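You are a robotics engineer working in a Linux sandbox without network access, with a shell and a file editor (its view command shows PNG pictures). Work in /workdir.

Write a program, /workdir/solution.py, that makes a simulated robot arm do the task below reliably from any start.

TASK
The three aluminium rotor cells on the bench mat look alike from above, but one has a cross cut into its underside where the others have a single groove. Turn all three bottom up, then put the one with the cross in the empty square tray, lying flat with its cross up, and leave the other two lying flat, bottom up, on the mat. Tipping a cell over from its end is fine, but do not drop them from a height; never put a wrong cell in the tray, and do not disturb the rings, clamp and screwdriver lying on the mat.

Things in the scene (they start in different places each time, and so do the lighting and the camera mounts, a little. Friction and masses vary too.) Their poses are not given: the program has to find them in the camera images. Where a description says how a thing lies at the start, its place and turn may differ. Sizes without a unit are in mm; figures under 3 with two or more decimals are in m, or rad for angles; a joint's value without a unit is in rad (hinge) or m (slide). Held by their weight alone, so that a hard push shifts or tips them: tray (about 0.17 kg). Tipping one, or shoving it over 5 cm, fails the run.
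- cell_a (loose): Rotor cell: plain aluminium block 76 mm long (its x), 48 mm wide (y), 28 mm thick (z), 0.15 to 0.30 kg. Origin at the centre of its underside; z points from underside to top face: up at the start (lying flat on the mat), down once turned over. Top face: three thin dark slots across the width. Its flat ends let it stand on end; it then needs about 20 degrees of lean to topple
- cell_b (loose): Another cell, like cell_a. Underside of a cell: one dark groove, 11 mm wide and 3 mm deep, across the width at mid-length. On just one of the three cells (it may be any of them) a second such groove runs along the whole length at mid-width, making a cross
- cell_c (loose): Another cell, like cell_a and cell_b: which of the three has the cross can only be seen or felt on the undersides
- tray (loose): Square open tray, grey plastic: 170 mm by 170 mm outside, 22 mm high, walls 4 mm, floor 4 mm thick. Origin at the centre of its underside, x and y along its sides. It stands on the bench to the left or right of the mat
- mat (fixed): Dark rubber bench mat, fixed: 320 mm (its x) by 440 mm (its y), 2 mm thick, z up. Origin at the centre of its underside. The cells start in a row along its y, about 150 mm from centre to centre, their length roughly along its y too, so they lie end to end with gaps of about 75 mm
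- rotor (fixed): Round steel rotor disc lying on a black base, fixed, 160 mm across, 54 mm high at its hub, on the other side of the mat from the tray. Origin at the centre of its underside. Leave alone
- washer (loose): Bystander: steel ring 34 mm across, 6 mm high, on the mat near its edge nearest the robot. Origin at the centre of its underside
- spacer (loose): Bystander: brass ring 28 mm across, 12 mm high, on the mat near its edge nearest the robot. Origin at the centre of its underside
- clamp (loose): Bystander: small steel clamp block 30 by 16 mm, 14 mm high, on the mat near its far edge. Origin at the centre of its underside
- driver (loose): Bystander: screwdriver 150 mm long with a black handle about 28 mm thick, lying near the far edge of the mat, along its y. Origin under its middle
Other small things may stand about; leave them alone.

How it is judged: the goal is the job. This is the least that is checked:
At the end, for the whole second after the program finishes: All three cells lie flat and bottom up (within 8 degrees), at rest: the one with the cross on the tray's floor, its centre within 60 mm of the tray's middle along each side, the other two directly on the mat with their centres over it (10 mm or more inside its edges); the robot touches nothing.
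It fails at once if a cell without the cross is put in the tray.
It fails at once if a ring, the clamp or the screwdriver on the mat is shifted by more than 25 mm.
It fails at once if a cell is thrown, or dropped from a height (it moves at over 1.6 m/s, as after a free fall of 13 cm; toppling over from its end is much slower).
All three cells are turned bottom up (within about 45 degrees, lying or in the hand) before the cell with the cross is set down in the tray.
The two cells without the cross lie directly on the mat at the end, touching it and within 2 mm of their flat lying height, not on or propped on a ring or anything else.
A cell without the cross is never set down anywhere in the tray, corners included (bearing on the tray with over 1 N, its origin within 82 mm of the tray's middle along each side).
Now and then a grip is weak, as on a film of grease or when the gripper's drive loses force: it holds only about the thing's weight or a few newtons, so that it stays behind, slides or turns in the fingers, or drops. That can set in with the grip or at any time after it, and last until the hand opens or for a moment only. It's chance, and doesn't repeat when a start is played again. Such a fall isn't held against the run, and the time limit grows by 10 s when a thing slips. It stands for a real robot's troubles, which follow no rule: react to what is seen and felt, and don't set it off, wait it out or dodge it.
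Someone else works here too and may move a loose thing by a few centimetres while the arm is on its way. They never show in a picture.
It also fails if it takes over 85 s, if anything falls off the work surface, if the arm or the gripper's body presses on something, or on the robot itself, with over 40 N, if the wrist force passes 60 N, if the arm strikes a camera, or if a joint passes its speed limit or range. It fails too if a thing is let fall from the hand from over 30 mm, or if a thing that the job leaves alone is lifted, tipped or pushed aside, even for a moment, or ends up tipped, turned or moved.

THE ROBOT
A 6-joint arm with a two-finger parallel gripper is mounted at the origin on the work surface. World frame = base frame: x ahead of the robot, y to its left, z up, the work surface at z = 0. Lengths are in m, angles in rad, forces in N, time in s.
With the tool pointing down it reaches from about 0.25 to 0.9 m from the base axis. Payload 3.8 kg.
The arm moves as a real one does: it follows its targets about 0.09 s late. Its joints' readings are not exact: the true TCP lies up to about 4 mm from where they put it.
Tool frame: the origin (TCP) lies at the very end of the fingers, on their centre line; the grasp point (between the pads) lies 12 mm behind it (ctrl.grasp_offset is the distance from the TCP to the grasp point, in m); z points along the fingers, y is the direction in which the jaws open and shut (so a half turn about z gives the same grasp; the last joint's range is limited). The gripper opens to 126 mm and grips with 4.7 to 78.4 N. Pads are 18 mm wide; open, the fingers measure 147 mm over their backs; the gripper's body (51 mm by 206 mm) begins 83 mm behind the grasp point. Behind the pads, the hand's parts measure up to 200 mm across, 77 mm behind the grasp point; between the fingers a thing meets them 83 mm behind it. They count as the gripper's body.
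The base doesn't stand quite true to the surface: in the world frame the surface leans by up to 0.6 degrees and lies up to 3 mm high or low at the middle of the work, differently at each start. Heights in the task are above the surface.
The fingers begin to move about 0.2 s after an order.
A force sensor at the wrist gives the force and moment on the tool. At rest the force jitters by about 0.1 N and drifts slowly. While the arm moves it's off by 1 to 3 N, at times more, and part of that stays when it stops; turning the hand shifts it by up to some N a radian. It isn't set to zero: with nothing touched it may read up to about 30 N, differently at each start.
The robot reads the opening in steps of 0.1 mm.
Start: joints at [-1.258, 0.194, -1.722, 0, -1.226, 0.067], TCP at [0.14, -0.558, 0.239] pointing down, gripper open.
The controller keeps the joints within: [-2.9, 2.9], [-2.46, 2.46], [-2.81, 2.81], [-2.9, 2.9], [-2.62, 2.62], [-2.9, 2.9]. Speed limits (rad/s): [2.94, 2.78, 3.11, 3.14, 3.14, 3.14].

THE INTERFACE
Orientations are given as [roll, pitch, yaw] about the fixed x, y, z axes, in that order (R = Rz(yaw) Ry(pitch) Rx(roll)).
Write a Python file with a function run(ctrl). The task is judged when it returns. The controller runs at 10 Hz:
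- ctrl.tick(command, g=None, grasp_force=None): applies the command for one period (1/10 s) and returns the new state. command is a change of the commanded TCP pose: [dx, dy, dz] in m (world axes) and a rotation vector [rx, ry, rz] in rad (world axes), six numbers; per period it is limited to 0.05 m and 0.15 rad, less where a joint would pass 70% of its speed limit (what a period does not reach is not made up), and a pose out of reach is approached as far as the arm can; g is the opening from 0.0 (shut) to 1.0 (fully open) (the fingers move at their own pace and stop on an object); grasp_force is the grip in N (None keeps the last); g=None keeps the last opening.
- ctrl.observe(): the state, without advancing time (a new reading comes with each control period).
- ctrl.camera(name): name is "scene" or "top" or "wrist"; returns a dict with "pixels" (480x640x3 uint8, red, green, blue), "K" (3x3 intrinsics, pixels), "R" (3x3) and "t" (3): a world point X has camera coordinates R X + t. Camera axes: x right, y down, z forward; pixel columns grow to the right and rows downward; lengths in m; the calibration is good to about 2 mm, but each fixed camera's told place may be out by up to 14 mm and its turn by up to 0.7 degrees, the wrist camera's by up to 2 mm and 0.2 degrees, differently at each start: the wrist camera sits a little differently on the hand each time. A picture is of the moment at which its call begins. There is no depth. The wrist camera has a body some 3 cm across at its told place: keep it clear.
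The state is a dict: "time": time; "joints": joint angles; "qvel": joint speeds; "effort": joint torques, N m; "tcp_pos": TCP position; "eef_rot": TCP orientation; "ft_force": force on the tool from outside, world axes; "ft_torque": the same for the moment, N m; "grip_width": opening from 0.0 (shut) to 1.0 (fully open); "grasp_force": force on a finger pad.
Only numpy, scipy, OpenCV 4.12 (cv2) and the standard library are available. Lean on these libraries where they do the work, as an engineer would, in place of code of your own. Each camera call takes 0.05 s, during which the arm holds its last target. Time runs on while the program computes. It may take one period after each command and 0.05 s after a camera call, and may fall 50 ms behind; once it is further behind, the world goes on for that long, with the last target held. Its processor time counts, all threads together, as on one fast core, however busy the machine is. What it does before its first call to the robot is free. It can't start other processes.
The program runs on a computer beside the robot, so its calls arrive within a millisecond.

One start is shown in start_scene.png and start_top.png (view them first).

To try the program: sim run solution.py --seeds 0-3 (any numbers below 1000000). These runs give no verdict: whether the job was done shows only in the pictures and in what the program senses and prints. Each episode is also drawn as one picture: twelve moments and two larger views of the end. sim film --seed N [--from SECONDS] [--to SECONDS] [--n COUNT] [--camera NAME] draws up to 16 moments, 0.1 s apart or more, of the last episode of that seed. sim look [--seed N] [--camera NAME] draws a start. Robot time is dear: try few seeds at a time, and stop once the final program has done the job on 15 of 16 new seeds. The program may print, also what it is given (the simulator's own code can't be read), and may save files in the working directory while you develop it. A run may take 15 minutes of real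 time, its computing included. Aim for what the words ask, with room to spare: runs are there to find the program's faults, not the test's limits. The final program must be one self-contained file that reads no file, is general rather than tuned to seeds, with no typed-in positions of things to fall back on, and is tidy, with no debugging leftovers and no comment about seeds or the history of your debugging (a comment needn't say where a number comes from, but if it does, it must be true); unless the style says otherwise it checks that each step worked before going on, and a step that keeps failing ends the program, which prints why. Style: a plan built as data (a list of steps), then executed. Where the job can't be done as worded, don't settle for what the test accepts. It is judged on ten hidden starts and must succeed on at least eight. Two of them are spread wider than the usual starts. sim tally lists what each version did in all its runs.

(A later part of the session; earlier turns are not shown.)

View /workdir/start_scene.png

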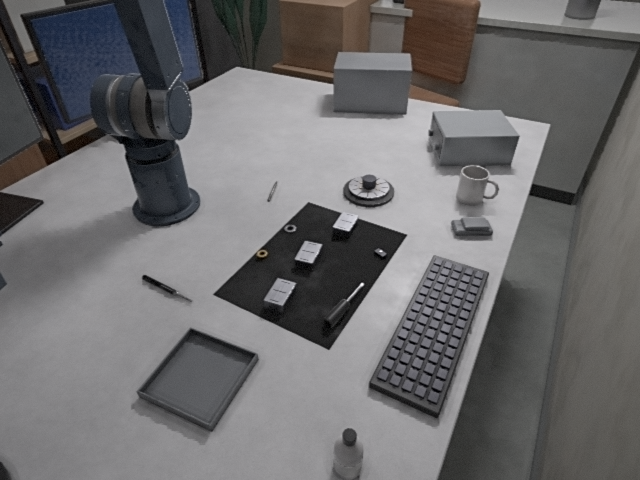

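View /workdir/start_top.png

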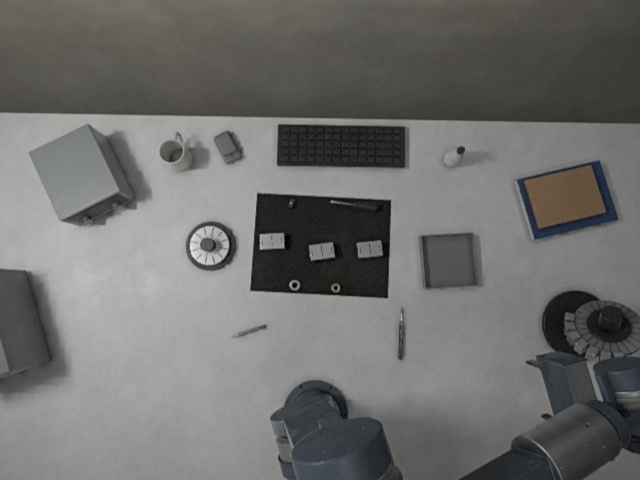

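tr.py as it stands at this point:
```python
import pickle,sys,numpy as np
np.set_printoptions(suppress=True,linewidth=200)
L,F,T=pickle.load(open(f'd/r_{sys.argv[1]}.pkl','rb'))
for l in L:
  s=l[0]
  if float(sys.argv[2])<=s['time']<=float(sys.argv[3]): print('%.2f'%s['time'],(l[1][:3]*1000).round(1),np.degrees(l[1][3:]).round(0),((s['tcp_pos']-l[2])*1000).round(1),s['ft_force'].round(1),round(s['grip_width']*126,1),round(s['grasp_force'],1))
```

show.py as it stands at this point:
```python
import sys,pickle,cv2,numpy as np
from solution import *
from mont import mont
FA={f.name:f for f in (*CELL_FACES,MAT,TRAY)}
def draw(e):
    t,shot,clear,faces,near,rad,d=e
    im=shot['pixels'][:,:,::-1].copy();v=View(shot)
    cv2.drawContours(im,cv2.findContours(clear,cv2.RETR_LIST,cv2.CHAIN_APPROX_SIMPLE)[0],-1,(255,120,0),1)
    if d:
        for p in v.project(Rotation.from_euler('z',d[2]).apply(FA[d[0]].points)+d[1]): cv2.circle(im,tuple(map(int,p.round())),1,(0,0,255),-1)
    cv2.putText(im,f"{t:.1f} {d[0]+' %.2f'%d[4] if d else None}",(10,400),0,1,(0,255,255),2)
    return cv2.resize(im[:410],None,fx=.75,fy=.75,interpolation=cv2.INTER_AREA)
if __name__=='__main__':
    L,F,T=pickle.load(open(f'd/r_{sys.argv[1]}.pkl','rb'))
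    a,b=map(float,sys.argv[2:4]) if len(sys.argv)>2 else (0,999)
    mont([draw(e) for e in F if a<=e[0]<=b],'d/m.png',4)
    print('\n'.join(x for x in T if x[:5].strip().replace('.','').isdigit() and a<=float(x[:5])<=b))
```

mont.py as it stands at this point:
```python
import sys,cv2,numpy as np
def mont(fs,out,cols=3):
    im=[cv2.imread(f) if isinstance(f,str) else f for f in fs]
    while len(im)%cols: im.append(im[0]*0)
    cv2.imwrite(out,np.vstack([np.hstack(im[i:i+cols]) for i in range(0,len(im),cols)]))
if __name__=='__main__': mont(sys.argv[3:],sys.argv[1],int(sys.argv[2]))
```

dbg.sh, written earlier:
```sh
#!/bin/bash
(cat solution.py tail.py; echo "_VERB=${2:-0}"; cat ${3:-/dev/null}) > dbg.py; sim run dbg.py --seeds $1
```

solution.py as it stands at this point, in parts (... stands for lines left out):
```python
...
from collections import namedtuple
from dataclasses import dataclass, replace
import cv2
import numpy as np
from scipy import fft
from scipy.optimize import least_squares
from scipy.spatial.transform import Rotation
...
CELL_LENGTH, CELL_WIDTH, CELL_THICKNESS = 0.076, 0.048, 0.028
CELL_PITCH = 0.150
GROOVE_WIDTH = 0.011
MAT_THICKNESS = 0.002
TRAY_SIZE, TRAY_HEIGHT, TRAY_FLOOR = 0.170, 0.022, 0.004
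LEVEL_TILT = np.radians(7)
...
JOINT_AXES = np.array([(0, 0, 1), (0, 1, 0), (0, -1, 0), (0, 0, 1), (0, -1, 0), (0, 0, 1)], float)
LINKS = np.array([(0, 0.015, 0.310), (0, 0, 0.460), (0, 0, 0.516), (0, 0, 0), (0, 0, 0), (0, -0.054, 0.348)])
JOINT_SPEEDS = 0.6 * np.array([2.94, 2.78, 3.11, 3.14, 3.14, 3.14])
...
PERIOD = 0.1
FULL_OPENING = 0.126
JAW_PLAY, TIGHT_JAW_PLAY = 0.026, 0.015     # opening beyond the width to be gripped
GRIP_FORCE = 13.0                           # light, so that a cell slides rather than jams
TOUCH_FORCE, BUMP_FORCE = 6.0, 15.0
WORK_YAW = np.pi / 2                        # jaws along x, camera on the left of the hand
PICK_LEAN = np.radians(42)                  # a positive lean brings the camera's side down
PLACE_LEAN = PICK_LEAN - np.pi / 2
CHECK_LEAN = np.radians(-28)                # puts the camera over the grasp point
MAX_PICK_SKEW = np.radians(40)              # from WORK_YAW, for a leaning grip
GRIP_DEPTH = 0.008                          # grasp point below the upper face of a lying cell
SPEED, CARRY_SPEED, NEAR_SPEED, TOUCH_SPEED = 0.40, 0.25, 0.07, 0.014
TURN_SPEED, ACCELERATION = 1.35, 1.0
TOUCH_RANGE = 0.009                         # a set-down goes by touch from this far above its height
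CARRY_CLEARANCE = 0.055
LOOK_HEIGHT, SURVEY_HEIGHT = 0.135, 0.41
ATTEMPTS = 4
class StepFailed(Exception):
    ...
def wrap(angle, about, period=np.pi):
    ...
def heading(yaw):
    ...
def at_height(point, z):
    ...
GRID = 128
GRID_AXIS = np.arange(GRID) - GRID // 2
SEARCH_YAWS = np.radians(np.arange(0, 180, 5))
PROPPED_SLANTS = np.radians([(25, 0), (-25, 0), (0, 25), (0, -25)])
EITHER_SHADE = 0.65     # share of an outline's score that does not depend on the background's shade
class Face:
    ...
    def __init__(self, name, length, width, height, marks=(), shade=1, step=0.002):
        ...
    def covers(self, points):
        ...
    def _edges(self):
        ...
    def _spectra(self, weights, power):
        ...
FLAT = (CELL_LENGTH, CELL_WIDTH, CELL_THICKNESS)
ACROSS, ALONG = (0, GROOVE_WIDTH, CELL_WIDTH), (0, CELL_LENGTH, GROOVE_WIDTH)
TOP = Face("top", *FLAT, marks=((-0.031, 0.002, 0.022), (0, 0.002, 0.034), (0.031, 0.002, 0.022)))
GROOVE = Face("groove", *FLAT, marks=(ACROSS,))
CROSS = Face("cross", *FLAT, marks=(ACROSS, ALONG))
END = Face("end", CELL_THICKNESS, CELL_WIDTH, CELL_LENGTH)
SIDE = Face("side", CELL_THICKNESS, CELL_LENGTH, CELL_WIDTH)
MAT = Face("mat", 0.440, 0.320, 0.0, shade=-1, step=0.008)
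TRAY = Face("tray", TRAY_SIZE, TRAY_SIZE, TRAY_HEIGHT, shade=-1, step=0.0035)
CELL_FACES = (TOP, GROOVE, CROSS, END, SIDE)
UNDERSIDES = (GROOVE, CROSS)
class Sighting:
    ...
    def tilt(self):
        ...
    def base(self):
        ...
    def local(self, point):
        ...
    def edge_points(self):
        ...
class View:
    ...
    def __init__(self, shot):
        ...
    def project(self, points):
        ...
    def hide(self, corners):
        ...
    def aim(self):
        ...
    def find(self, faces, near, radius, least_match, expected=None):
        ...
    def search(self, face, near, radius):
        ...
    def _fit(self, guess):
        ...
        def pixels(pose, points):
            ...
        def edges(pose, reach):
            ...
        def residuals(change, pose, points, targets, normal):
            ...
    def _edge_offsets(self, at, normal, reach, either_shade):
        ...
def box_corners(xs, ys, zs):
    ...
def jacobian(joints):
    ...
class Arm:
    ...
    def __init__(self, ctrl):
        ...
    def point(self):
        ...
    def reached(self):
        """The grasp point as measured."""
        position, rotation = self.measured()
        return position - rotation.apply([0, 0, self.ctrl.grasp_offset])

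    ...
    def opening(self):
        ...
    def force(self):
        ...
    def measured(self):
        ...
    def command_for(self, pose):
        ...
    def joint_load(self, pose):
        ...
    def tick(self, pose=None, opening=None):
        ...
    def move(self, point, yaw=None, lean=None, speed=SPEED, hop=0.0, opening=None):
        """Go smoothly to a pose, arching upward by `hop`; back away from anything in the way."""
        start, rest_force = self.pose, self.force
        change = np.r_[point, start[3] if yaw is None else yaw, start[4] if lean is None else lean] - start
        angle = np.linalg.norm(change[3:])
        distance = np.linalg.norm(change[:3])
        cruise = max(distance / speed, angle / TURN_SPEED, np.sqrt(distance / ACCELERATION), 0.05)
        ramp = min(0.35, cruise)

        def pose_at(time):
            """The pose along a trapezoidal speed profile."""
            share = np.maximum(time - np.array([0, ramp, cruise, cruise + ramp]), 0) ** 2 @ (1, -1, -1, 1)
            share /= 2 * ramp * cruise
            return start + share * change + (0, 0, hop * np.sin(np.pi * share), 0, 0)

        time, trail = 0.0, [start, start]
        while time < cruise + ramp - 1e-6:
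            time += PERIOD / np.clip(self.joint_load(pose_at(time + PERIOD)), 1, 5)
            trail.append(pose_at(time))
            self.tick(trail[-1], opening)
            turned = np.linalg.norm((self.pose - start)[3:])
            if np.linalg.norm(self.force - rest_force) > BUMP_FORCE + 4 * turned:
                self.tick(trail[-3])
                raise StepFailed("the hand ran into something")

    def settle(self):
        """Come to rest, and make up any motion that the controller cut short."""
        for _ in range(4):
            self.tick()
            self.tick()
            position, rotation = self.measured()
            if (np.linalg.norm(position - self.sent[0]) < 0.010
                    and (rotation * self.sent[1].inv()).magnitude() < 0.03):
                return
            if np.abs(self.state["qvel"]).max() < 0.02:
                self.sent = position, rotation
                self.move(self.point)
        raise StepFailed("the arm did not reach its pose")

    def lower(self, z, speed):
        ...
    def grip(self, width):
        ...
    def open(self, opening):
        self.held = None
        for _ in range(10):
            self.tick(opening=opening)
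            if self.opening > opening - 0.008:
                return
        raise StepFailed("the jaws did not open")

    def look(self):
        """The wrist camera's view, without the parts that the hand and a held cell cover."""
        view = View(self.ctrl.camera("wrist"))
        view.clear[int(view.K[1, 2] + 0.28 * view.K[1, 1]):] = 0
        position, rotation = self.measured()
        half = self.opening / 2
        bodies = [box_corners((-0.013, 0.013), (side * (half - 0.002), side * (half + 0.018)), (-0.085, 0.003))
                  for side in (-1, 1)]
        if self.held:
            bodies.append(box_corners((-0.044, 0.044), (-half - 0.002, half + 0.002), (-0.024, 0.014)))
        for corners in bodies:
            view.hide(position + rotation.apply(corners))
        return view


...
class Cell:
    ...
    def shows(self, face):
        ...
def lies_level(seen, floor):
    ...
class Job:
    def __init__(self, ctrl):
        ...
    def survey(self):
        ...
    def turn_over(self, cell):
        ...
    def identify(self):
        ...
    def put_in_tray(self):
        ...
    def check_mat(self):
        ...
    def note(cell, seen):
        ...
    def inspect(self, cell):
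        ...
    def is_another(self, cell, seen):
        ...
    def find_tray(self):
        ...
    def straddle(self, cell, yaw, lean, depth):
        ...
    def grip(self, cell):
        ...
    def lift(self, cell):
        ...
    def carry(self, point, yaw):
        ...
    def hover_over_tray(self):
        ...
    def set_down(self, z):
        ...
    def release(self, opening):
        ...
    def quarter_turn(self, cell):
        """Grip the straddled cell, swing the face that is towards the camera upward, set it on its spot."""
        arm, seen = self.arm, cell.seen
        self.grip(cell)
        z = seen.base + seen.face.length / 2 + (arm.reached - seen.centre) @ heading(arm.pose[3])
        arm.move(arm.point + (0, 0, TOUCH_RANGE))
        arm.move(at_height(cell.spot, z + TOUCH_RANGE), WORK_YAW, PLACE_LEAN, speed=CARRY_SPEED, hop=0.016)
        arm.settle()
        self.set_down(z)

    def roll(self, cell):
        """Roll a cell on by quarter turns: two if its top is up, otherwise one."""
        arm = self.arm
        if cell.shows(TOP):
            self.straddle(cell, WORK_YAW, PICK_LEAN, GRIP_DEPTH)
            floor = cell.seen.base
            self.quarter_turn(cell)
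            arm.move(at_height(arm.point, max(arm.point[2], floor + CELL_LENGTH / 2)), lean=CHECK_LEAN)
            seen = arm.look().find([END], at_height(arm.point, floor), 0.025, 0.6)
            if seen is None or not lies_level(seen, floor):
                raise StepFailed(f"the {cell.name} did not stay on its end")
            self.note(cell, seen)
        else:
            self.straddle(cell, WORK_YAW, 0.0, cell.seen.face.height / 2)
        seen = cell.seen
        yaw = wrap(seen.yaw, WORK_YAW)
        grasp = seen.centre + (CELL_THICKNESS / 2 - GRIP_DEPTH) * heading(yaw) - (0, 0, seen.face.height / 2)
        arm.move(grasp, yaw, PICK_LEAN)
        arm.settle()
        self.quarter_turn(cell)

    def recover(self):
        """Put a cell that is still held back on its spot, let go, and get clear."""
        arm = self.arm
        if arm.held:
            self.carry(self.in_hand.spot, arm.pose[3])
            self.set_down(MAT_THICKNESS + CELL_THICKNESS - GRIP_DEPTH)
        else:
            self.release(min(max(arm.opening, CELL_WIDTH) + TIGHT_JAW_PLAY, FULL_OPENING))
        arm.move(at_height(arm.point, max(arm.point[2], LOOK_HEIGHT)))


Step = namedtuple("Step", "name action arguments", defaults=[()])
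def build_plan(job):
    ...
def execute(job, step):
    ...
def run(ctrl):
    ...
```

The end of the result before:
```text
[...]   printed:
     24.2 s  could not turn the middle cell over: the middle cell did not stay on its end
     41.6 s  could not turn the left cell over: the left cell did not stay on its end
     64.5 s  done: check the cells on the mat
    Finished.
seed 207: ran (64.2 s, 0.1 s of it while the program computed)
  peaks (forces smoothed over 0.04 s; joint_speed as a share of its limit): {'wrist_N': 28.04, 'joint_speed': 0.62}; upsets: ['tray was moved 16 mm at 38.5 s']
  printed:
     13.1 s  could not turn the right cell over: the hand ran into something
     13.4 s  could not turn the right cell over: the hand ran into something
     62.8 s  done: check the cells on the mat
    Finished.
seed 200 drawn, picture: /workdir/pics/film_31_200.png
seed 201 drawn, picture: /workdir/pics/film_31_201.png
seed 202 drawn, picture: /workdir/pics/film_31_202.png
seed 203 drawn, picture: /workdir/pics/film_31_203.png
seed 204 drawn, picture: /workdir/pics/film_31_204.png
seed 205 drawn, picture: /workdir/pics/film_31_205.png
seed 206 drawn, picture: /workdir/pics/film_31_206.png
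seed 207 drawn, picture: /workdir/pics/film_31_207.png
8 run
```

```bash
cd /workdir; echo '
_bp=build_plan
def build_plan(job): return _bp(job)[:2]' > short.py; ./dbg.sh 203-204 1 short.py
```

```text
seed 203: ran (25.9 s)
  peaks (forces smoothed over 0.04 s; joint_speed as a share of its limit): {'wrist_N': 27.52, 'joint_speed': 0.62}
  printed:
    log 3e09874d j6 [-2.55  0.06]
      0.1 see mat [516.1 -93.2  -0. ] yaw 88.0 tilt 0.0 m 1.00
      2.8 see mat [ 515.  -111.2   -0. ] yaw 87.8 tilt 0.0 m 1.00
      2.8 see top [ 490.9 -261.7   29.1] yaw 93.5 tilt 0.8 m 1.00
      2.8 see top [ 486.8 -106.5   27.7] yaw 87.0 tilt 2.0 m 1.00
      2.8 see top [541.9  38.8  25.4] yaw 82.3 tilt 0.7 m 1.00
      2.8 s  done: survey the bench
      4.2 see top [ 491.  -261.9   26.4] yaw 93.6 tilt 1.0 m 1.00
      5.5 see top [ 491.6 -265.3   29.4] yaw 93.6 tilt 0.6 m 0.92
      9.8 lower to 25.4 touched True at 39.7 maxF 23.4
     10.8 see end [ 507.3 -256.2   76.6] yaw 90.7 tilt 4.7 m 0.90
     13.2 s  could not turn the right cell over: the hand ran into something
     13.7 s  could not turn the right cell over: the hand ran into something
     14.2 lower to 31.0 touched True at 40.1 maxF 10.8
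     16.6 see end [ 506.3 -263.7   75.2] yaw 90.8 tilt 2.0 m 0.93
     17.1 see end [ 506.3 -263.7   75.3] yaw 90.3 tilt 2.0 m 0.95
     22.9 lower to 5.4 touched True at 25.1 maxF 25.0
     24.6 see cross [ 507.5 -265.2   31.2] yaw 90.1 tilt 1.2 m 1.00
     24.6 s  done: turn the right cell over
    Finished.
seed 204: ran (26.05 s, 0.15 s of it while the program computed)
  peaks (forces smoothed over 0.04 s; joint_speed as a share of its limit): {'wrist_N': 26.34, 'joint_speed': 0.62}
  printed:
    log 9b1d53ae j6 [-2.54  0.06]
      0.1 see mat [ 538.7 -101.9   -0. ] yaw 87.4 tilt 0.0 m 1.00
      2.8 see mat [524.2 -91.6   0. ] yaw 87.9 tilt 0.0 m 1.00
      2.8 see top [ 524.1 -242.9   31.6] yaw 85.8 tilt 0.7 m 1.00
      2.8 see top [505.9 -90.   31.4] yaw 87.2 tilt 2.3 m 1.00
      2.8 see top [513.6  58.4  35.4] yaw 88.8 tilt 3.0 m 1.00
      2.8 s  done: survey the bench
      4.3 see top [ 524.  -243.2   27.7] yaw 85.8 tilt 0.4 m 1.00
      5.5 see top [ 524.2 -244.8   28.9] yaw 85.8 tilt 0.5 m 1.00
      9.8 lower to 24.9 touched True at 39.3 maxF 24.5
     10.9 see end [ 516.8 -236.6   75.4] yaw 90.9 tilt 4.9 m 0.97
     13.3 s  could not turn the right cell over: the hand ran into something
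     13.6 s  could not turn the right cell over: the hand ran into something
     14.3 lower to 31.0 touched True at 39.5 maxF 7.5
     16.6 see end [ 516.  -237.6   75.9] yaw 91.3 tilt 1.7 m 1.00
     17.1 see end [ 516.  -237.6   75.8] yaw 91.5 tilt 1.3 m 1.00
     23.1 lower to 6.0 touched True at 23.4 maxF 24.4
     24.8 see groove [ 516.4 -243.4   29.6] yaw 90.2 tilt 0.8 m 1.00
     24.6 s  done: turn the right cell over
    Finished.
seed 203 drawn, picture: /workdir/pics/film_33_203.png
seed 204 drawn, picture: /workdir/pics/film_33_204.png
2 run
```

```bash
cd /workdir; python3 tr.py 3e09874d 10.1 14.5; cat > o3.py <<'E'
from show import *
o=[]
for tag in ('3e09874d','9b1d53ae'):
    L,F,T=pickle.load(open(f'd/r_{tag}.pkl','rb'))
    e=[e for e in F if e[3]==['end']][0]
    o+=[cv2.resize(e[1]['pixels'][150:380,150:420,::-1],None,fx=3,fy=3),cv2.resize(draw(e)[112:285,112:315],(810,690))]
mont(o,'d/m.png',2)
E
python3 o3.py; sim film --seed 203 --from 11 --to 14 --n 16 --camera wrist
```

View /workdir/d/m.png

View /workdir/pics/part_6_203.png

```text
10.10 [ 509.1 -261.    39.7] [ 90. -48.] [-0.8  0.1 -0.3] [-5.8 15.4  4.8] 61.8 0.0
10.20 [ 509.1 -261.    39.7] [ 90. -48.] [-0.8  0.1 -0.3] [-5.7 15.7  5.1] 72.3 0.0
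10.30 [ 509.1 -261.    39.7] [ 90. -47.] [ 0.8 -1.2 -1.4] [-6.3 15.3  4.2] 73.7 0.0
10.40 [ 509.1 -261.    39.7] [ 90. -42.] [ 3.6 -3.8 -2.8] [-5.6 14.3  4.5] 73.8 0.0
10.50 [ 509.1 -261.    39.7] [ 90. -35.] [ 3.  -4.5 -3.9] [-5.3 15.   4.2] 73.8 0.0
10.60 [ 509.1 -261.    39.7] [ 90. -30.] [ 2.3 -2.5 -1.5] [-5.9 15.4  5. ] 73.8 0.0
10.70 [ 509.1 -261.    39.7] [ 90. -28.] [2.6 0.3 2.4] [-5.4 17.4  5.8] 73.8 0.0
10.80 [ 509.1 -261.    39.7] [ 90. -28.] [3.2 0.8 3.5] [-5.5 16.   5.6] 73.8 0.0
10.95 [ 509.1 -260.9   39.7] [ 90. -27.] [ 2.8 -2.5  1.7] [-6.1 15.2  6.2] 73.8 0.0
11.05 [ 509.  -260.4   39.7] [ 90. -24.] [ 1.3 -4.4 -2.1] [-5.5 15.   4.3] 73.8 0.0
11.15 [ 508.9 -259.5   39.6] [ 90. -18.] [ 0.  -5.1 -3.8] [-5.6 14.2  4.7] 73.8 0.0
11.25 [ 508.7 -258.3   39.5] [ 90. -11.] [-0.4 -5.9 -3.4] [-5.6 14.3  5.6] 73.8 0.0
11.35 [ 508.5 -257.1   39.3] [90. -3.] [-0.9 -5.7 -2. ] [-5.6 14.7  5.1] 73.8 0.0
11.45 [ 508.3 -255.9   39.2] [90.  5.] [-1.3 -4.9 -0.6] [-5.7 15.   4.8] 73.8 0.0
11.55 [ 508.1 -254.9   39.1] [90. 11.] [-1.4 -3.4  0.1] [-6.  15.2  4.4] 73.8 0.0
11.65 [ 507.9 -254.    39. ] [90. 17.] [-1.4 -1.9 -0.1] [-6.6 15.3  4.9] 73.8 0.0
11.75 [ 507.8 -253.2   38.9] [91. 23.] [-1.2 -1.7 -0.3] [-6.3 15.4  3.7] 73.8 0.0
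11.85 [ 507.6 -252.3   38.8] [91. 28.] [ 1.6 -1.9  2.3] [-6.4 14.4  5.6] 73.8 0.0
11.95 [ 507.5 -251.4   38.8] [91. 34.] [ 4.1 -1.4  3.9] [-5.5 14.4  4.8] 73.8 0.0
12.05 [ 507.3 -250.6   38.7] [91. 39.] [ 3.5 -0.4  3. ] [-5.7 14.5  4.9] 73.8 0.0
12.15 [ 507.3 -250.3   38.6] [91. 42.] [2.9 1.2 1. ] [-5.3 15.3  4.2] 73.8 0.0
12.25 [ 507.3 -250.2   38.6] [91. 42.] [ 3.   2.1 -0.2] [-5.9 15.2  4.1] 73.8 0.0
12.35 [ 507.3 -250.2   38.6] [91. 42.] [2.9 1.  0.7] [-5.6 14.   5.2] 73.8 0.0
12.45 [ 507.3 -250.2   38.6] [91. 42.] [2.7 0.2 1.6] [-5.2 14.4  5. ] 73.8 0.0
12.55 [ 507.3 -250.2   38.6] [91. 42.] [ 2.2 -0.2  1.8] [-5.4 14.6  4.7] 73.8 0.0
12.65 [ 507.3 -250.2   38.6] [91. 42.] [ 1.2 -0.4  1.7] [-5.5 14.6  4.6] 73.8 0.0
12.75 [ 507.3 -250.2   38.6] [91. 42.] [ 0.8 -0.5  1.7] [-5.6 14.5  5.1] 59.9 0.0
12.85 [ 507.3 -250.2   38.6] [91. 42.] [ 0.7 -0.7  1.7] [-5.9 18.4 11.3] 47.9 13.0
12.95 [ 507.3 -250.2   38.6] [91. 42.] [ 0.7 -0.8  1.7] [-6.  22.7 17.1] 47.9 13.0
13.05 [ 507.3 -250.2   43.6] [91. 42.] [ 0.6 -0.9 -3.3] [-3.6 17.2  9. ] 47.9 12.9
13.15 [ 507.3 -250.2   47.6] [91. 42.] [-0.3 -1.6 -6. ] [-4.8 14.1  3.3] 47.9 13.0
13.25 [ 507.3 -250.2   38.6] [91. 42.] [-0.6 -1.7  5.3] [-4.4 14.3  4.2] 47.9 13.0
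13.35 [ 508.1 -255.1   38.6] [91. 42.] [-2.3  3.2  3.9] [-6.7 14.9  2.2] 47.9 13.0
13.45 [ 509.1 -261.    38.6] [91. 42.] [-1.9  7.   2.1] [-4.7 14.9  2.9] 47.9 13.0
13.55 [ 509.1 -261.    38.6] [91. 42.] [-2.   1.8  1.9] [-5.3 24.4 20.5] 47.8 13.0
13.65 [ 508.1 -255.1   38.6] [91. 42.] [-1.  -5.2  2.1] [-7.1 22.7 17.4] 47.8 13.0
13.75 [ 508.9 -259.5   38.6] [91. 42.] [-1.5  0.   2. ] [-7.9 12.5  8.3] 47.8 13.0
13.85 [ 509.1 -261.    38.6] [91. 42.] [-1.8  1.1  2.1] [-6.3 20.5 13.2] 47.8 13.0
13.95 [ 509.1 -261.    38.6] [91. 42.] [-1.8  0.6  2.1] [-9.  24.7 19.3] 47.8 13.0
14.05 [ 509.1 -261.    38.6] [91. 42.] [-1.8  0.6  2.1] [-9.7 25.  19.1] 47.8 13.0
14.15 [ 509.1 -261.    31.6] [91. 42.] [-1.7  0.4  8.5] [-13.   26.2  29.9] 47.8 13.0
14.25 [ 509.1 -261.    40.1] [91. 42.] [-1.8  0.4 -3.1] [-9.1 26.1 26. ] 47.8 13.0
14.35 [ 509.1 -261.    40.1] [91. 42.] [-1.4  0.4 -2.4] [-5.2 14.5  3.4] 47.8 13.0
14.45 [ 509.1 -261.    40.1] [91. 42.] [-2.2  0.5 -2.4] [-5.7 14.6  3. ] 47.8 13.0
picture: /workdir/pics/part_6_203.png
```

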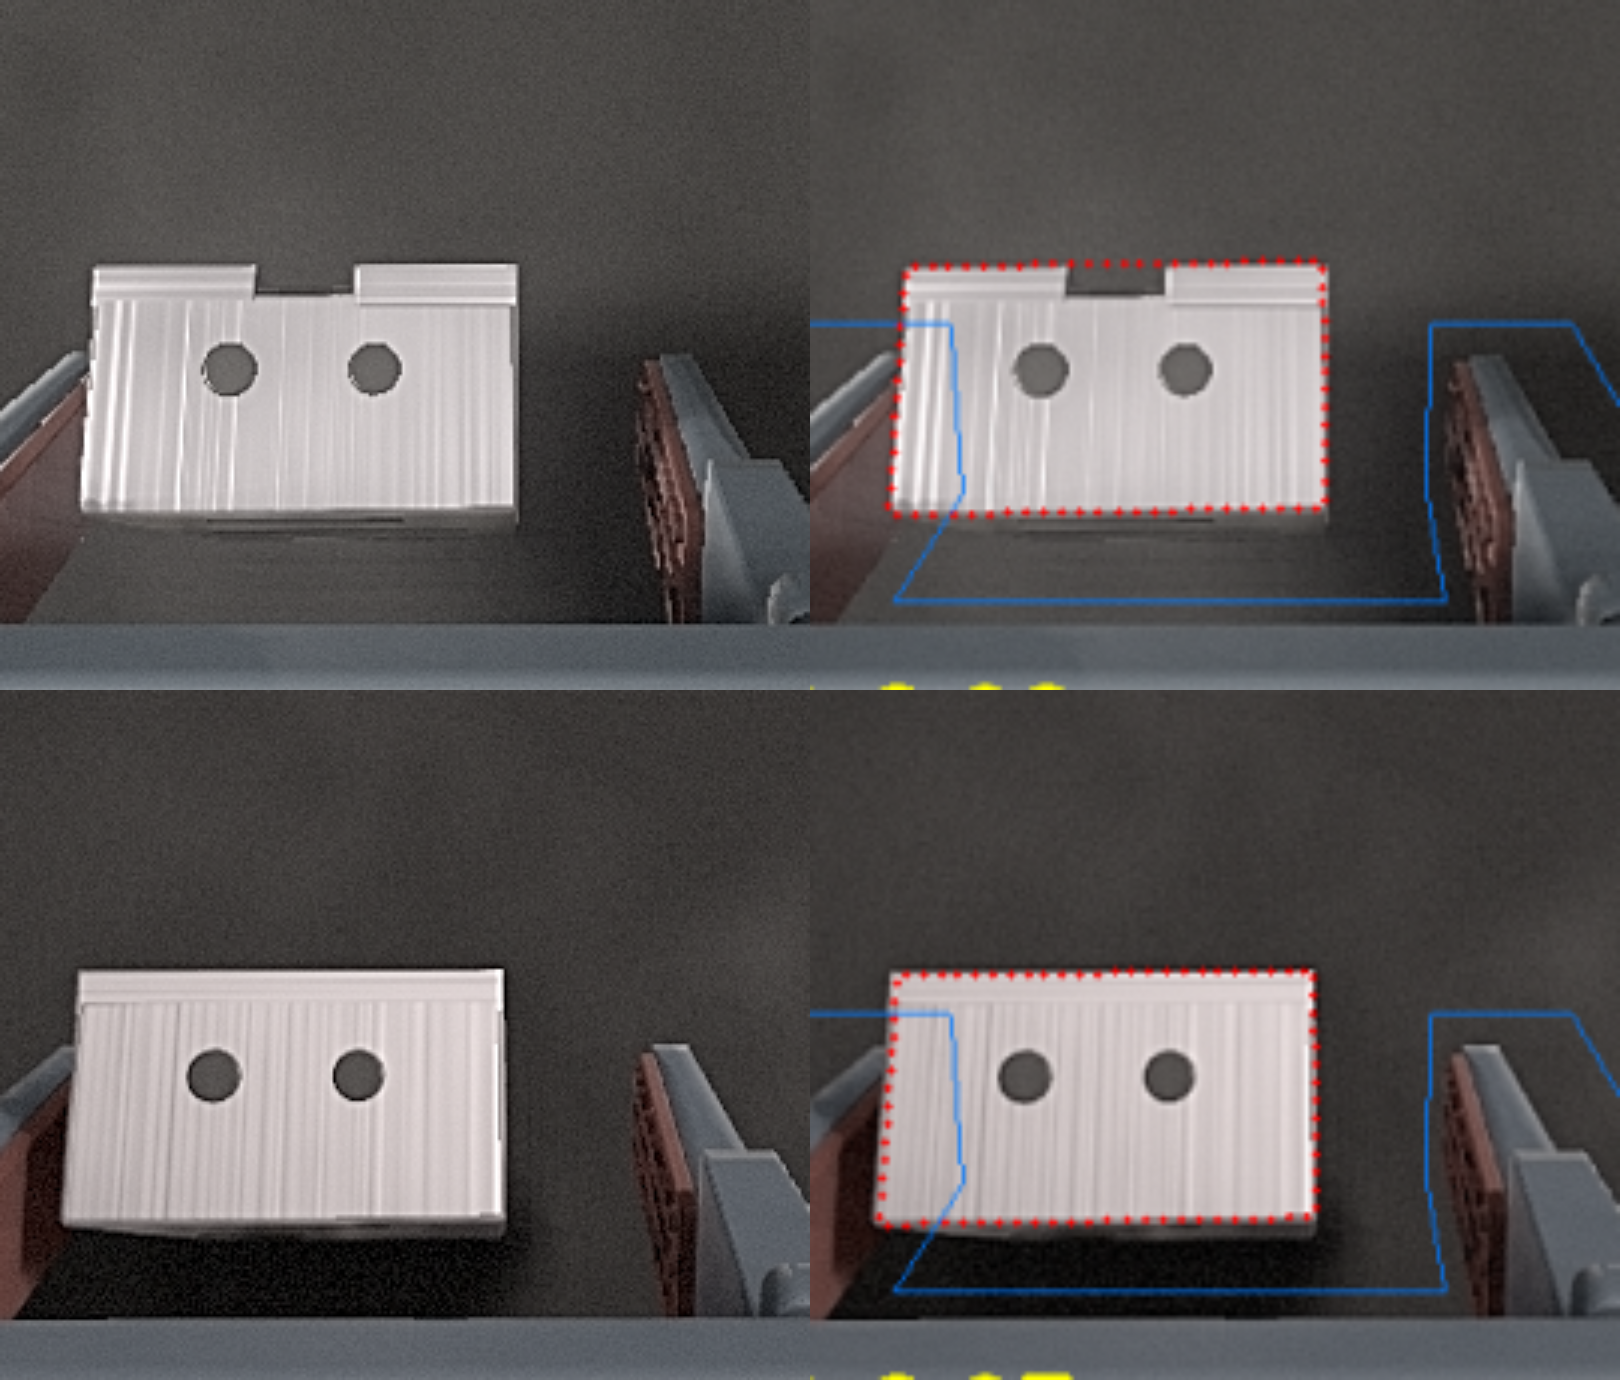

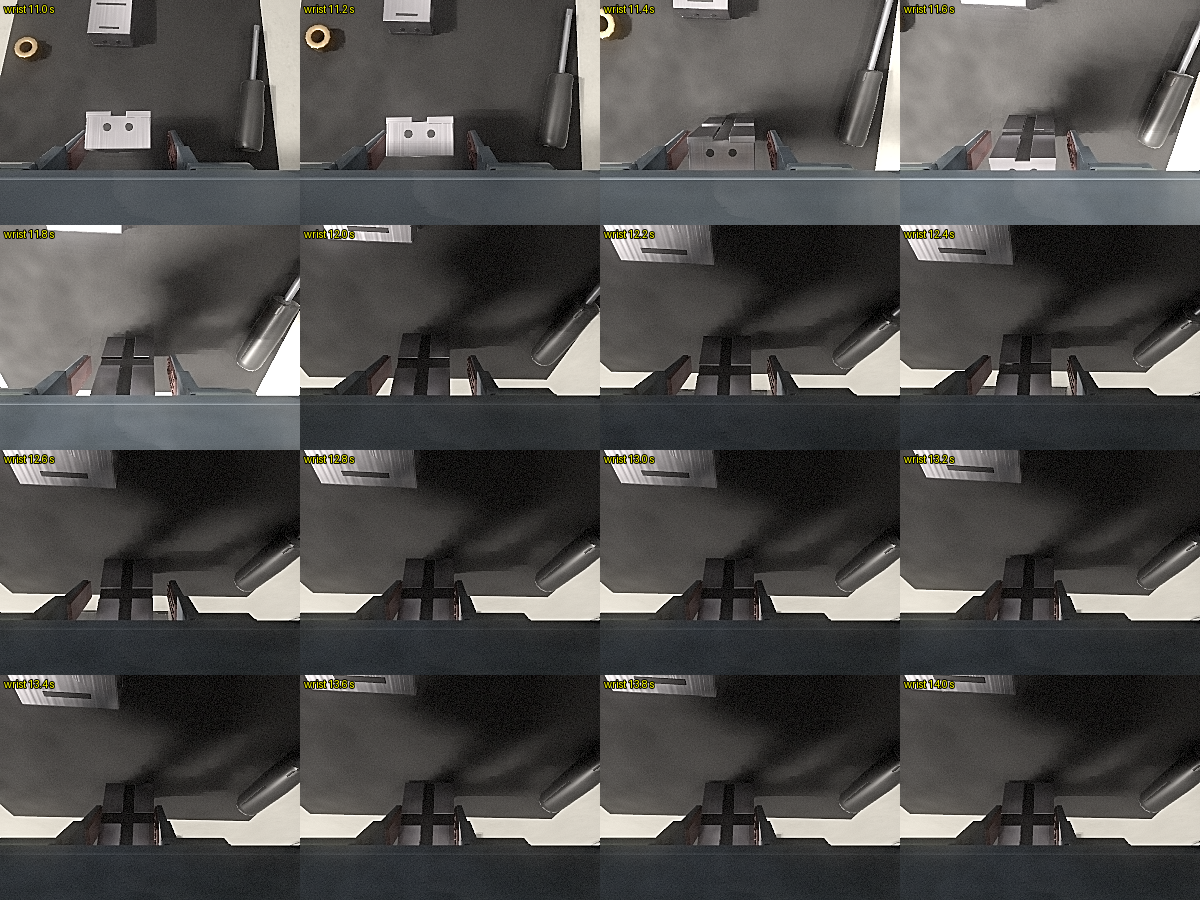

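```bash
cd /workdir; python3 - <<'E'
s=open('solution.py').read()
def rep(a,b):
    global s
    assert s.count(a)==1,a
    s=s.replace(a,b)
rep('''    def look(self):
        """The wrist camera's view, without the parts that the hand and a held cell cover."""
''','''    def look(self, past_fingers=True):
        """The wrist camera's view, without what the hand covers; fingers only cover things past them."""
''')
rep('''        position, rotation = self.measured()
        half =''','''        if not past_fingers:
            return view
        position, rotation = self.measured()
        half =''')
rep('''            seen = arm.look().find([END], at_height(arm.point, floor), 0.025, 0.6)
            if seen is None or not lies_level(seen, floor):''','''            seen = arm.look(past_fingers=False).find([END], at_height(arm.point, floor), 0.025, 0.6)
            if seen is None or abs(seen.base - floor) > 0.012 or seen.tilt > 2 * LEVEL_TILT:''')
rep('''        time, trail = 0.0, [start, start]
''','''        straight_up = change[2] > 0 and np.allclose(np.delete(change, 2), 0)   # may unload a contact
        time, trail = 0.0, [start, start]
''')
rep("            if np.linalg.norm(self.force - rest_force) > BUMP","            if not straight_up and np.linalg.norm(self.force - rest_force) > BUMP")
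rep('''            self.carry(self.in_hand.spot, arm.pose[3])''','''            arm.move(arm.point + (0, 0, TOUCH_RANGE))
            self.carry(self.in_hand.spot, arm.pose[3])''')
open('solution.py','w').write(s)
E
cat > o4.py <<'E'
from show import *
for tag in ('3e09874d','9b1d53ae'):
    L,F,T=pickle.load(open(f'd/r_{tag}.pkl','rb'))
    e=[e for e in F if e[3]==['end']][0];v=View(e[1]);v.clear[352:]=0
    s=v.find([END],e[4],e[5],.6);print(s.centre,np.degrees(s.tilt),s.match)
E
python3 o4.py; ./dbg.sh 203-204 1 | grep -v 'see \(top\|mat\|gro\|cro\)\|lower'
```

```text
[ 0.50729061 -0.25597642  0.0747857 ] 2.301858825780174 0.9210526315789473
[ 0.51681012 -0.23668621  0.07636433] 3.2029904868219856 0.9736842105263158
seed 203: ran (57.81 s, 0.21 s of it while the program computed)
  peaks (forces smoothed over 0.04 s; joint_speed as a share of its limit): {'wrist_N': 28.32, 'joint_speed': 0.62}; upsets: ['tray was moved 23 mm at 49.4 s']
  printed:
    log 3e09874d j6 [-2.55  0.06]
      2.8 s  done: survey the bench
     10.9 see end [ 507.3 -256.    74.8] yaw 90.7 tilt 2.3 m 0.92
     17.1 s  done: turn the right cell over
     24.7 see end [ 513.9 -108.3   75.8] yaw 90.0 tilt 3.1 m 1.00
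     30.9 s  done: turn the middle cell over
     38.5 see end [520.1  42.5  75.7] yaw 90.0 tilt 2.6 m 1.00
     44.8 s  done: turn the left cell over
     44.8 s  done: identify the cell with the cross
     50.5 see tray [ 460.8 -453.9   13.2] yaw 88.2 tilt 0.0 m 0.87
     51.2 see tray [ 461.4 -454.7   12.8] yaw -1.5 tilt 0.0 m 0.79
     53.9 see tray [ 461.5 -455.1   12.2] yaw -1.2 tilt 1.0 m 0.74
     53.7 s  done: put it in the tray
     56.4 s  done: check the cells on the mat
    Finished.
seed 204: ran (58.51 s, 0.16 s of it while the program computed)
  peaks (forces smoothed over 0.04 s; joint_speed as a share of its limit): {'wrist_N': 26.81, 'joint_speed': 0.62}
  printed:
    log 9b1d53ae j6 [-2.54  0.06]
      2.8 s  done: survey the bench
     10.9 see end [ 516.6 -236.5   75.9] yaw 91.1 tilt 3.2 m 0.96
     17.4 s  done: turn the right cell over
     25.1 see end [522.9 -88.2  75.7] yaw 90.6 tilt 3.0 m 0.93
     31.4 s  done: turn the middle cell over
     38.9 see end [528.8  63.5  77.1] yaw 91.2 tilt 3.6 m 1.00
     45.0 s  done: turn the left cell over
     45.0 s  done: identify the cell with the cross
     51.1 see tray [ 466.6 -505.6   20.8] yaw 82.5 tilt 0.0 m 0.94
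     54.5 see tray [ 464.8 -505.7   25.9] yaw 82.5 tilt 0.0 m 0.93
     54.4 s  done: put it in the tray
     57.1 s  done: check the cells on the mat
    Finished.
seed 203 drawn, picture: /workdir/pics/film_35_203.png
seed 204 drawn, picture: /workdir/pics/film_35_204.png
2 run
```

```bash
cd /workdir; md5sum solution.py; sim run solution.py --seeds 300-307 | grep -v 'done: \(surv\|ident\|turn\|put\)\|printed'
```

```text
f32ab96ea7877f76f54395a113eb83c8  solution.py
seed 300: ran (59.95 s, 0.05 s of it while the program computed)
  peaks (forces smoothed over 0.04 s; joint_speed as a share of its limit): {'wrist_N': 25.13, 'joint_speed': 0.63}; upsets: ['tray was moved 15 mm at 37.7 s']
     58.6 s  done: check the cells on the mat
    Finished.
seed 301: ran (63.5 s)
  peaks (forces smoothed over 0.04 s; joint_speed as a share of its limit): {'wrist_N': 27.31, 'joint_speed': 0.62}; upsets: ['tray was moved 23 mm at 38.2 s']
     22.0 s  could not turn the middle cell over: the cell slipped out of the fingers
     62.1 s  done: check the cells on the mat
    Finished.
seed 302: ran (60.1 s)
  peaks (forces smoothed over 0.04 s; joint_speed as a share of its limit): {'wrist_N': 28.42, 'joint_speed': 0.62}; upsets: ['tray was moved 35 mm at 4.7 s']
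     58.8 s  done: check the cells on the mat
    Finished.
seed 303: ran (58.9 s, 0.05 s of it while the program computed)
  peaks (forces smoothed over 0.04 s; joint_speed as a share of its limit): {'wrist_N': 27.12, 'joint_speed': 0.62}
     57.5 s  done: check the cells on the mat
    Finished.
seed 304: ran (58.68 s, 0.12 s of it while the program computed)
  peaks (forces smoothed over 0.04 s; joint_speed as a share of its limit): {'wrist_N': 26.61, 'joint_speed': 0.63}
     57.3 s  done: check the cells on the mat
    Finished.
seed 305: ran (59.54 s, 0.14 s of it while the program computed)
  peaks (forces smoothed over 0.04 s; joint_speed as a share of its limit): {'wrist_N': 27.26, 'joint_speed': 0.62}; upsets: ['tray was moved 32 mm at 32.1 s']
     58.2 s  done: check the cells on the mat
    Finished.
seed 306: ran (57.98 s, 0.07 s of it while the program computed)
  peaks (forces smoothed over 0.04 s; joint_speed as a share of its limit): {'wrist_N': 25.73, 'joint_speed': 0.62}; upsets: ['tray was moved 31 mm at 32.2 s']
     56.6 s  done: check the cells on the mat
    Finished.
seed 307: ran (56.45 s)
  peaks (forces smoothed over 0.04 s; joint_speed as a share of its limit): {'wrist_N': 28.63, 'joint_speed': 0.62}
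     55.1 s  done: check the cells on the mat
    Finished.
seed 300 drawn, picture: /workdir/pics/film_43_300.png
seed 301 drawn, picture: /workdir/pics/film_43_301.png
seed 302 drawn, picture: /workdir/pics/film_43_302.png
seed 303 drawn, picture: /workdir/pics/film_43_303.png
seed 304 drawn, picture: /workdir/pics/film_43_304.png
seed 305 drawn, picture: /workdir/pics/film_43_305.png
seed 306 drawn, picture: /workdir/pics/film_43_306.png
seed 307 drawn, picture: /workdir/pics/film_43_307.png
8 run
```

```bash
cd /workdir; sim run solution.py --seeds 308-315 | grep -v 'done: \(surv\|ident\|turn\|put\)\|printed\|drawn'
python3 - <<'E'
import cv2,glob,numpy as np
from mont import mont
o=[]
for s in range(300,316):
    im=cv2.imread(glob.glob(f'pics/film_*_{s}.png')[0]);t=cv2.resize(im[675+110:675+320,600+130:600+470],None,fx=1.45,fy=1.45,interpolation=cv2.INTER_CUBIC)
    cv2.putText(t,str(s),(5,25),0,.8,(0,255,255),2);o.append(t)
mont(o,'d/m.png',4)
E
```

View /workdir/d/m.png

```text
seed 308: ran (61.9 s)
  peaks (forces smoothed over 0.04 s; joint_speed as a share of its limit): {'wrist_N': 27.16, 'joint_speed': 0.62}; upsets: ['tray was moved 21 mm at 4.0 s']
     48.6 s  could not put it in the tray: the cell slipped out of the fingers
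     60.5 s  done: check the cells on the mat
    Finished.
seed 309: ran (58.75 s)
  peaks (forces smoothed over 0.04 s; joint_speed as a share of its limit): {'wrist_N': 27.98, 'joint_speed': 0.63}
     57.4 s  done: check the cells on the mat
    Finished.
seed 310: ran (57.15 s)
  peaks (forces smoothed over 0.04 s; joint_speed as a share of its limit): {'wrist_N': 26.6, 'joint_speed': 0.62}
     55.8 s  done: check the cells on the mat
    Finished.
seed 311: ran (57.45 s)
  peaks (forces smoothed over 0.04 s; joint_speed as a share of its limit): {'wrist_N': 28.12, 'joint_speed': 0.62}
     56.1 s  done: check the cells on the mat
    Finished.
seed 312: ran (59.05 s, 0.05 s of it while the program computed)
  peaks (forces smoothed over 0.04 s; joint_speed as a share of its limit): {'wrist_N': 28.21, 'joint_speed': 0.62}; upsets: ['tray was moved 31 mm at 49.8 s']
     57.7 s  done: check the cells on the mat
    Finished.
seed 313: ran (63.18 s, 0.12 s of it while the program computed)
  peaks (forces smoothed over 0.04 s; joint_speed as a share of its limit): {'wrist_N': 27.06, 'joint_speed': 0.63}; upsets: ['tray was moved 16 mm at 37.4 s']
     21.9 s  could not turn the middle cell over: the cell slipped out of the fingers
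     61.8 s  done: check the cells on the mat
    Finished.
seed 314: ran (58.1 s, 0.05 s of it while the program computed)
  peaks (forces smoothed over 0.04 s; joint_speed as a share of its limit): {'wrist_N': 24.88, 'joint_speed': 0.62}; upsets: ['tray was moved 18 mm at 49.9 s']
     56.8 s  done: check the cells on the mat
    Finished.
seed 315: ran (58.26 s, 0.11 s of it while the program computed)
  peaks (forces smoothed over 0.04 s; joint_speed as a share of its limit): {'wrist_N': 23.47, 'joint_speed': 0.62}
     56.9 s  done: check the cells on the mat
    Finished.
8 run
```

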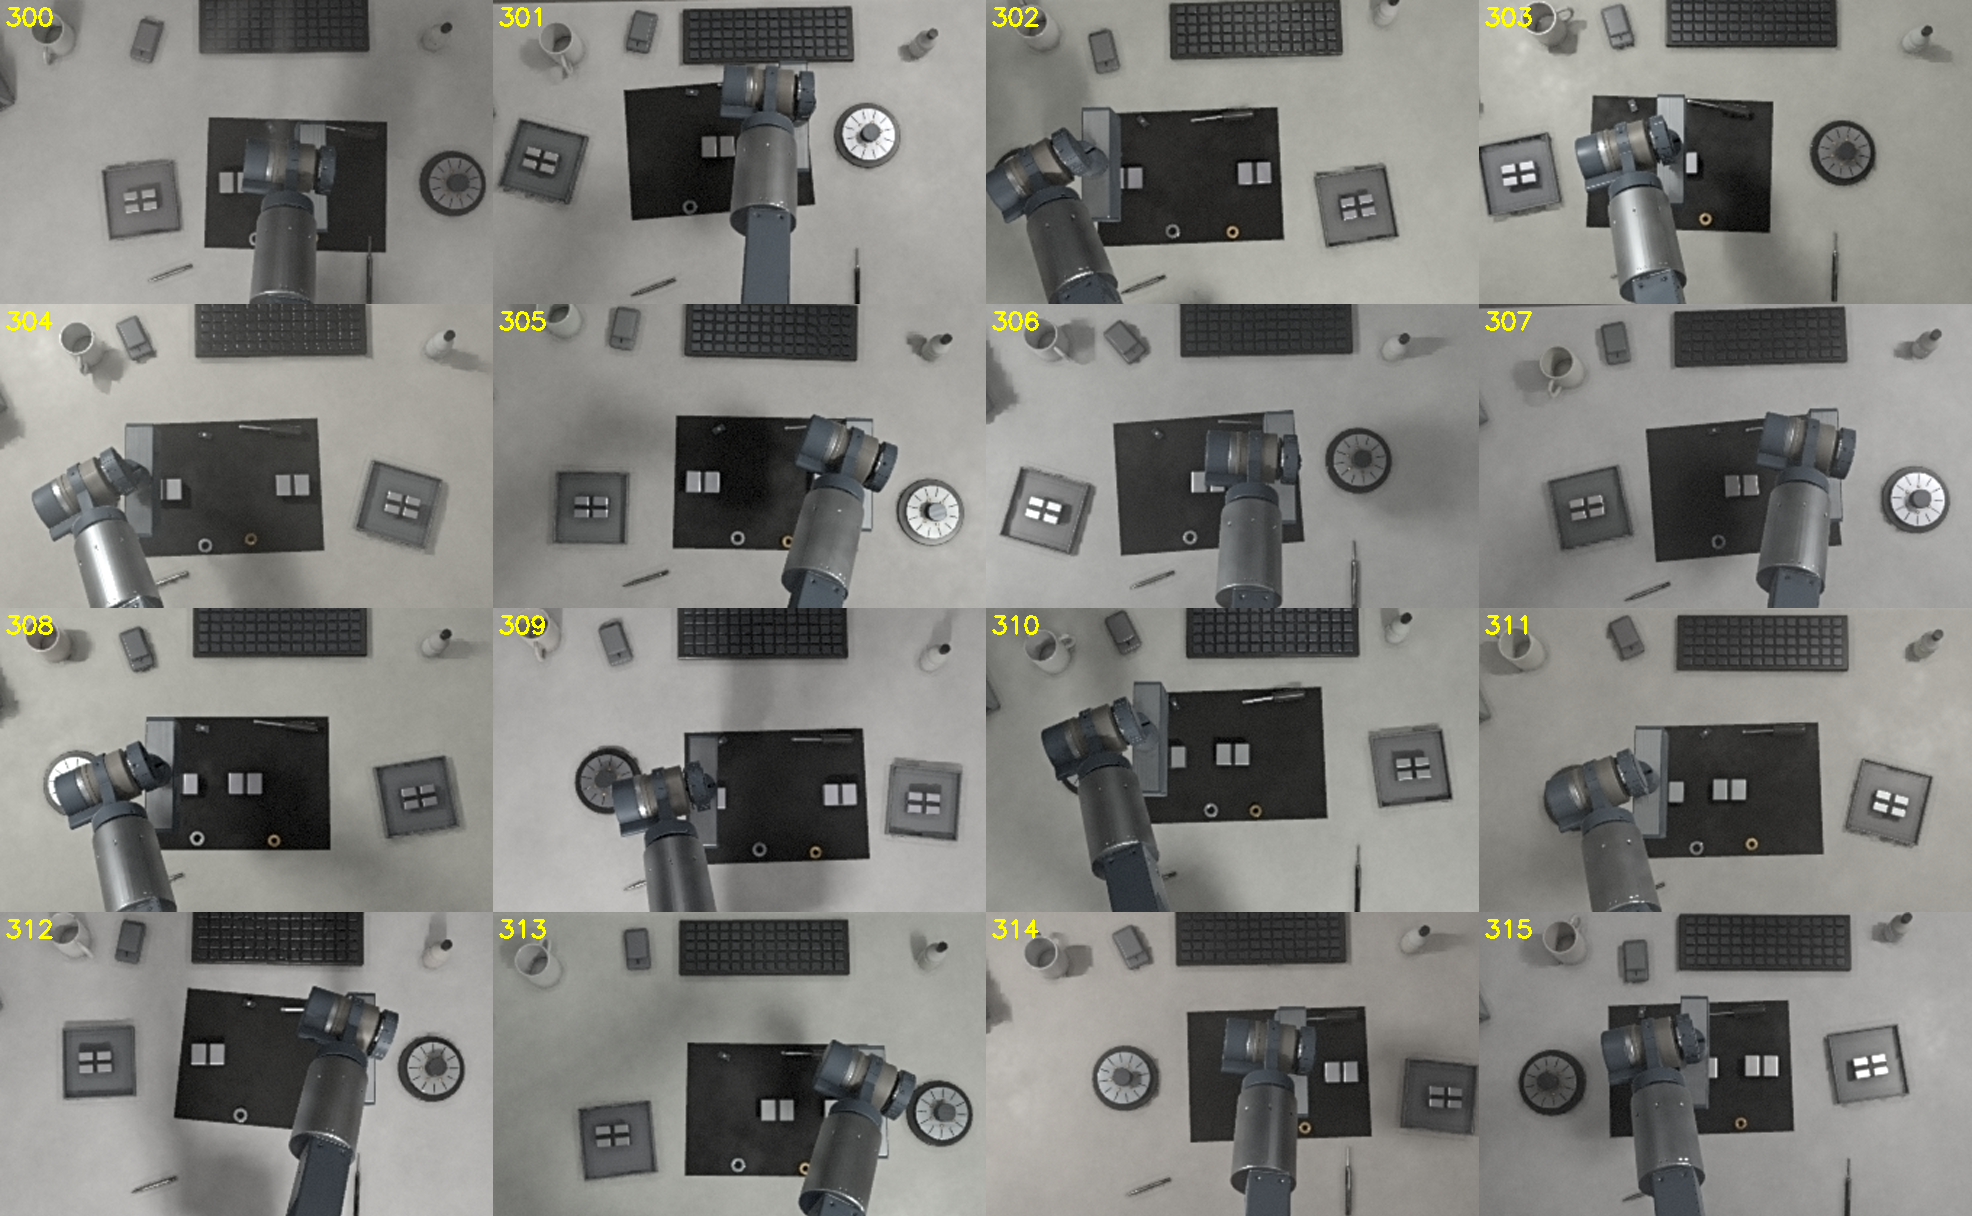

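```bash
cd /workdir; python3 - <<'E'
import cv2,glob
from mont import mont
mont([cv2.resize(cv2.imread(glob.glob(f'pics/film_*_{s}.png')[0])[675:1030,:600],None,fx=.65,fy=.65,interpolation=cv2.INTER_AREA) for s in range(300,316)],'d/m.png',4)
E
sim tally | tail -25; md5sum solution.py; grep -n -i 'seed\|debug\|open(' solution.py
```

View /workdir/d/m.png

```text
versions 1-1: 1 runs
version 2, dbg.py: 1 runs, on seeds 0; peak wrist force 2 N, highest fall 0 mm, largest shift of a thing to be left alone 0 mm
version 3, dbg.py: 1 runs, on seeds 0; peak wrist force 42 N, highest fall 0 mm, largest shift of a thing to be left alone 0 mm
version 4, dbg.py: 3 runs, on seeds 1-3; peak wrist force 30 N, highest fall 0 mm, largest shift of a thing to be left alone 0 mm
version 5, dbg.py: 6 runs, on seeds 4-9; peak wrist force 27 N, highest fall 7 mm, largest shift of a thing to be left alone 0 mm
version 6, dbg.py: 1 runs, on seeds 0; peak wrist force 27 N, highest fall 17 mm, largest shift of a thing to be left alone 0 mm
version 7, dbg.py: 1 runs, on seeds 0; peak wrist force 26 N, highest fall 40 mm, largest shift of a thing to be left alone 0 mm
version 8, dbg.py: 1 runs, on seeds 0; peak wrist force 29 N, highest fall 20 mm, largest shift of a thing to be left alone 0 mm
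version 9, solution.py: 8 runs, on seeds 100-107; peak wrist force 30 N, highest fall 0 mm, largest shift of a thing to be left alone 0 mm
version 10, solution.py: 8 runs, on seeds 200-207; peak wrist force 30 N, highest fall 0 mm, largest shift of a thing to be left alone 0 mm
version 11, dbg.py: 2 runs, on seeds 203-204; peak wrist force 28 N, highest fall 0 mm, largest shift of a thing to be left alone 0 mm
version 12, dbg.py: 2 runs, on seeds 203-204; peak wrist force 28 N, highest fall 0 mm, largest shift of a thing to be left alone 0 mm
version 13, solution.py as it stands: 16 runs, on seeds 300-315; peak wrist force 29 N, highest fall 6 mm, largest shift of a thing to be left alone 0 mm
f32ab96ea7877f76f54395a113eb83c8  solution.py
416:    def open(self, opening):
653:        self.arm.open(opening)
```

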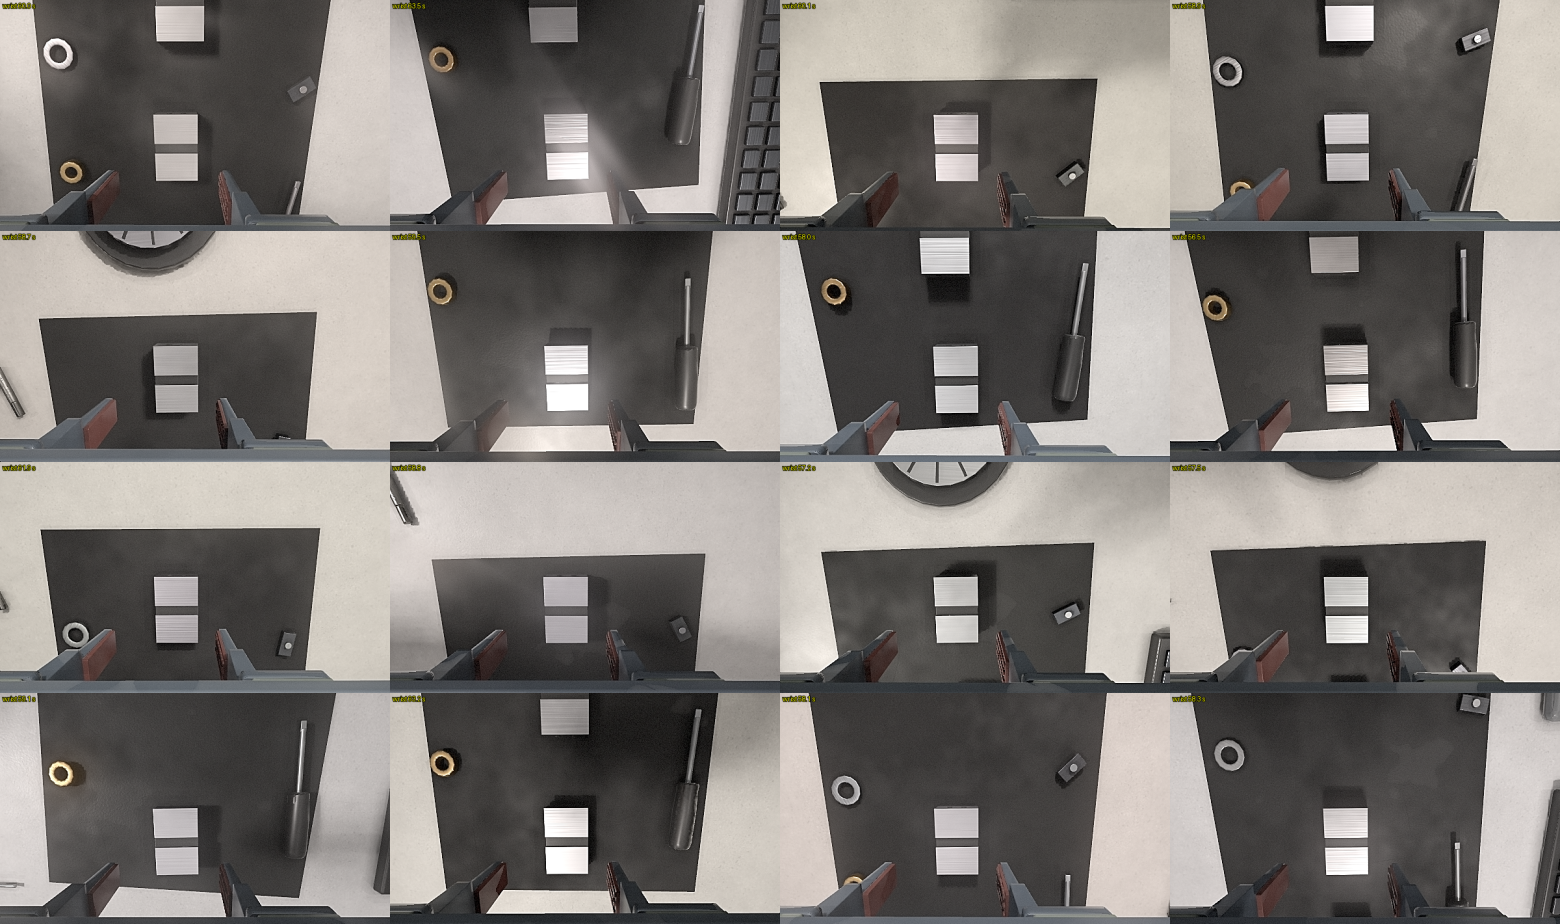

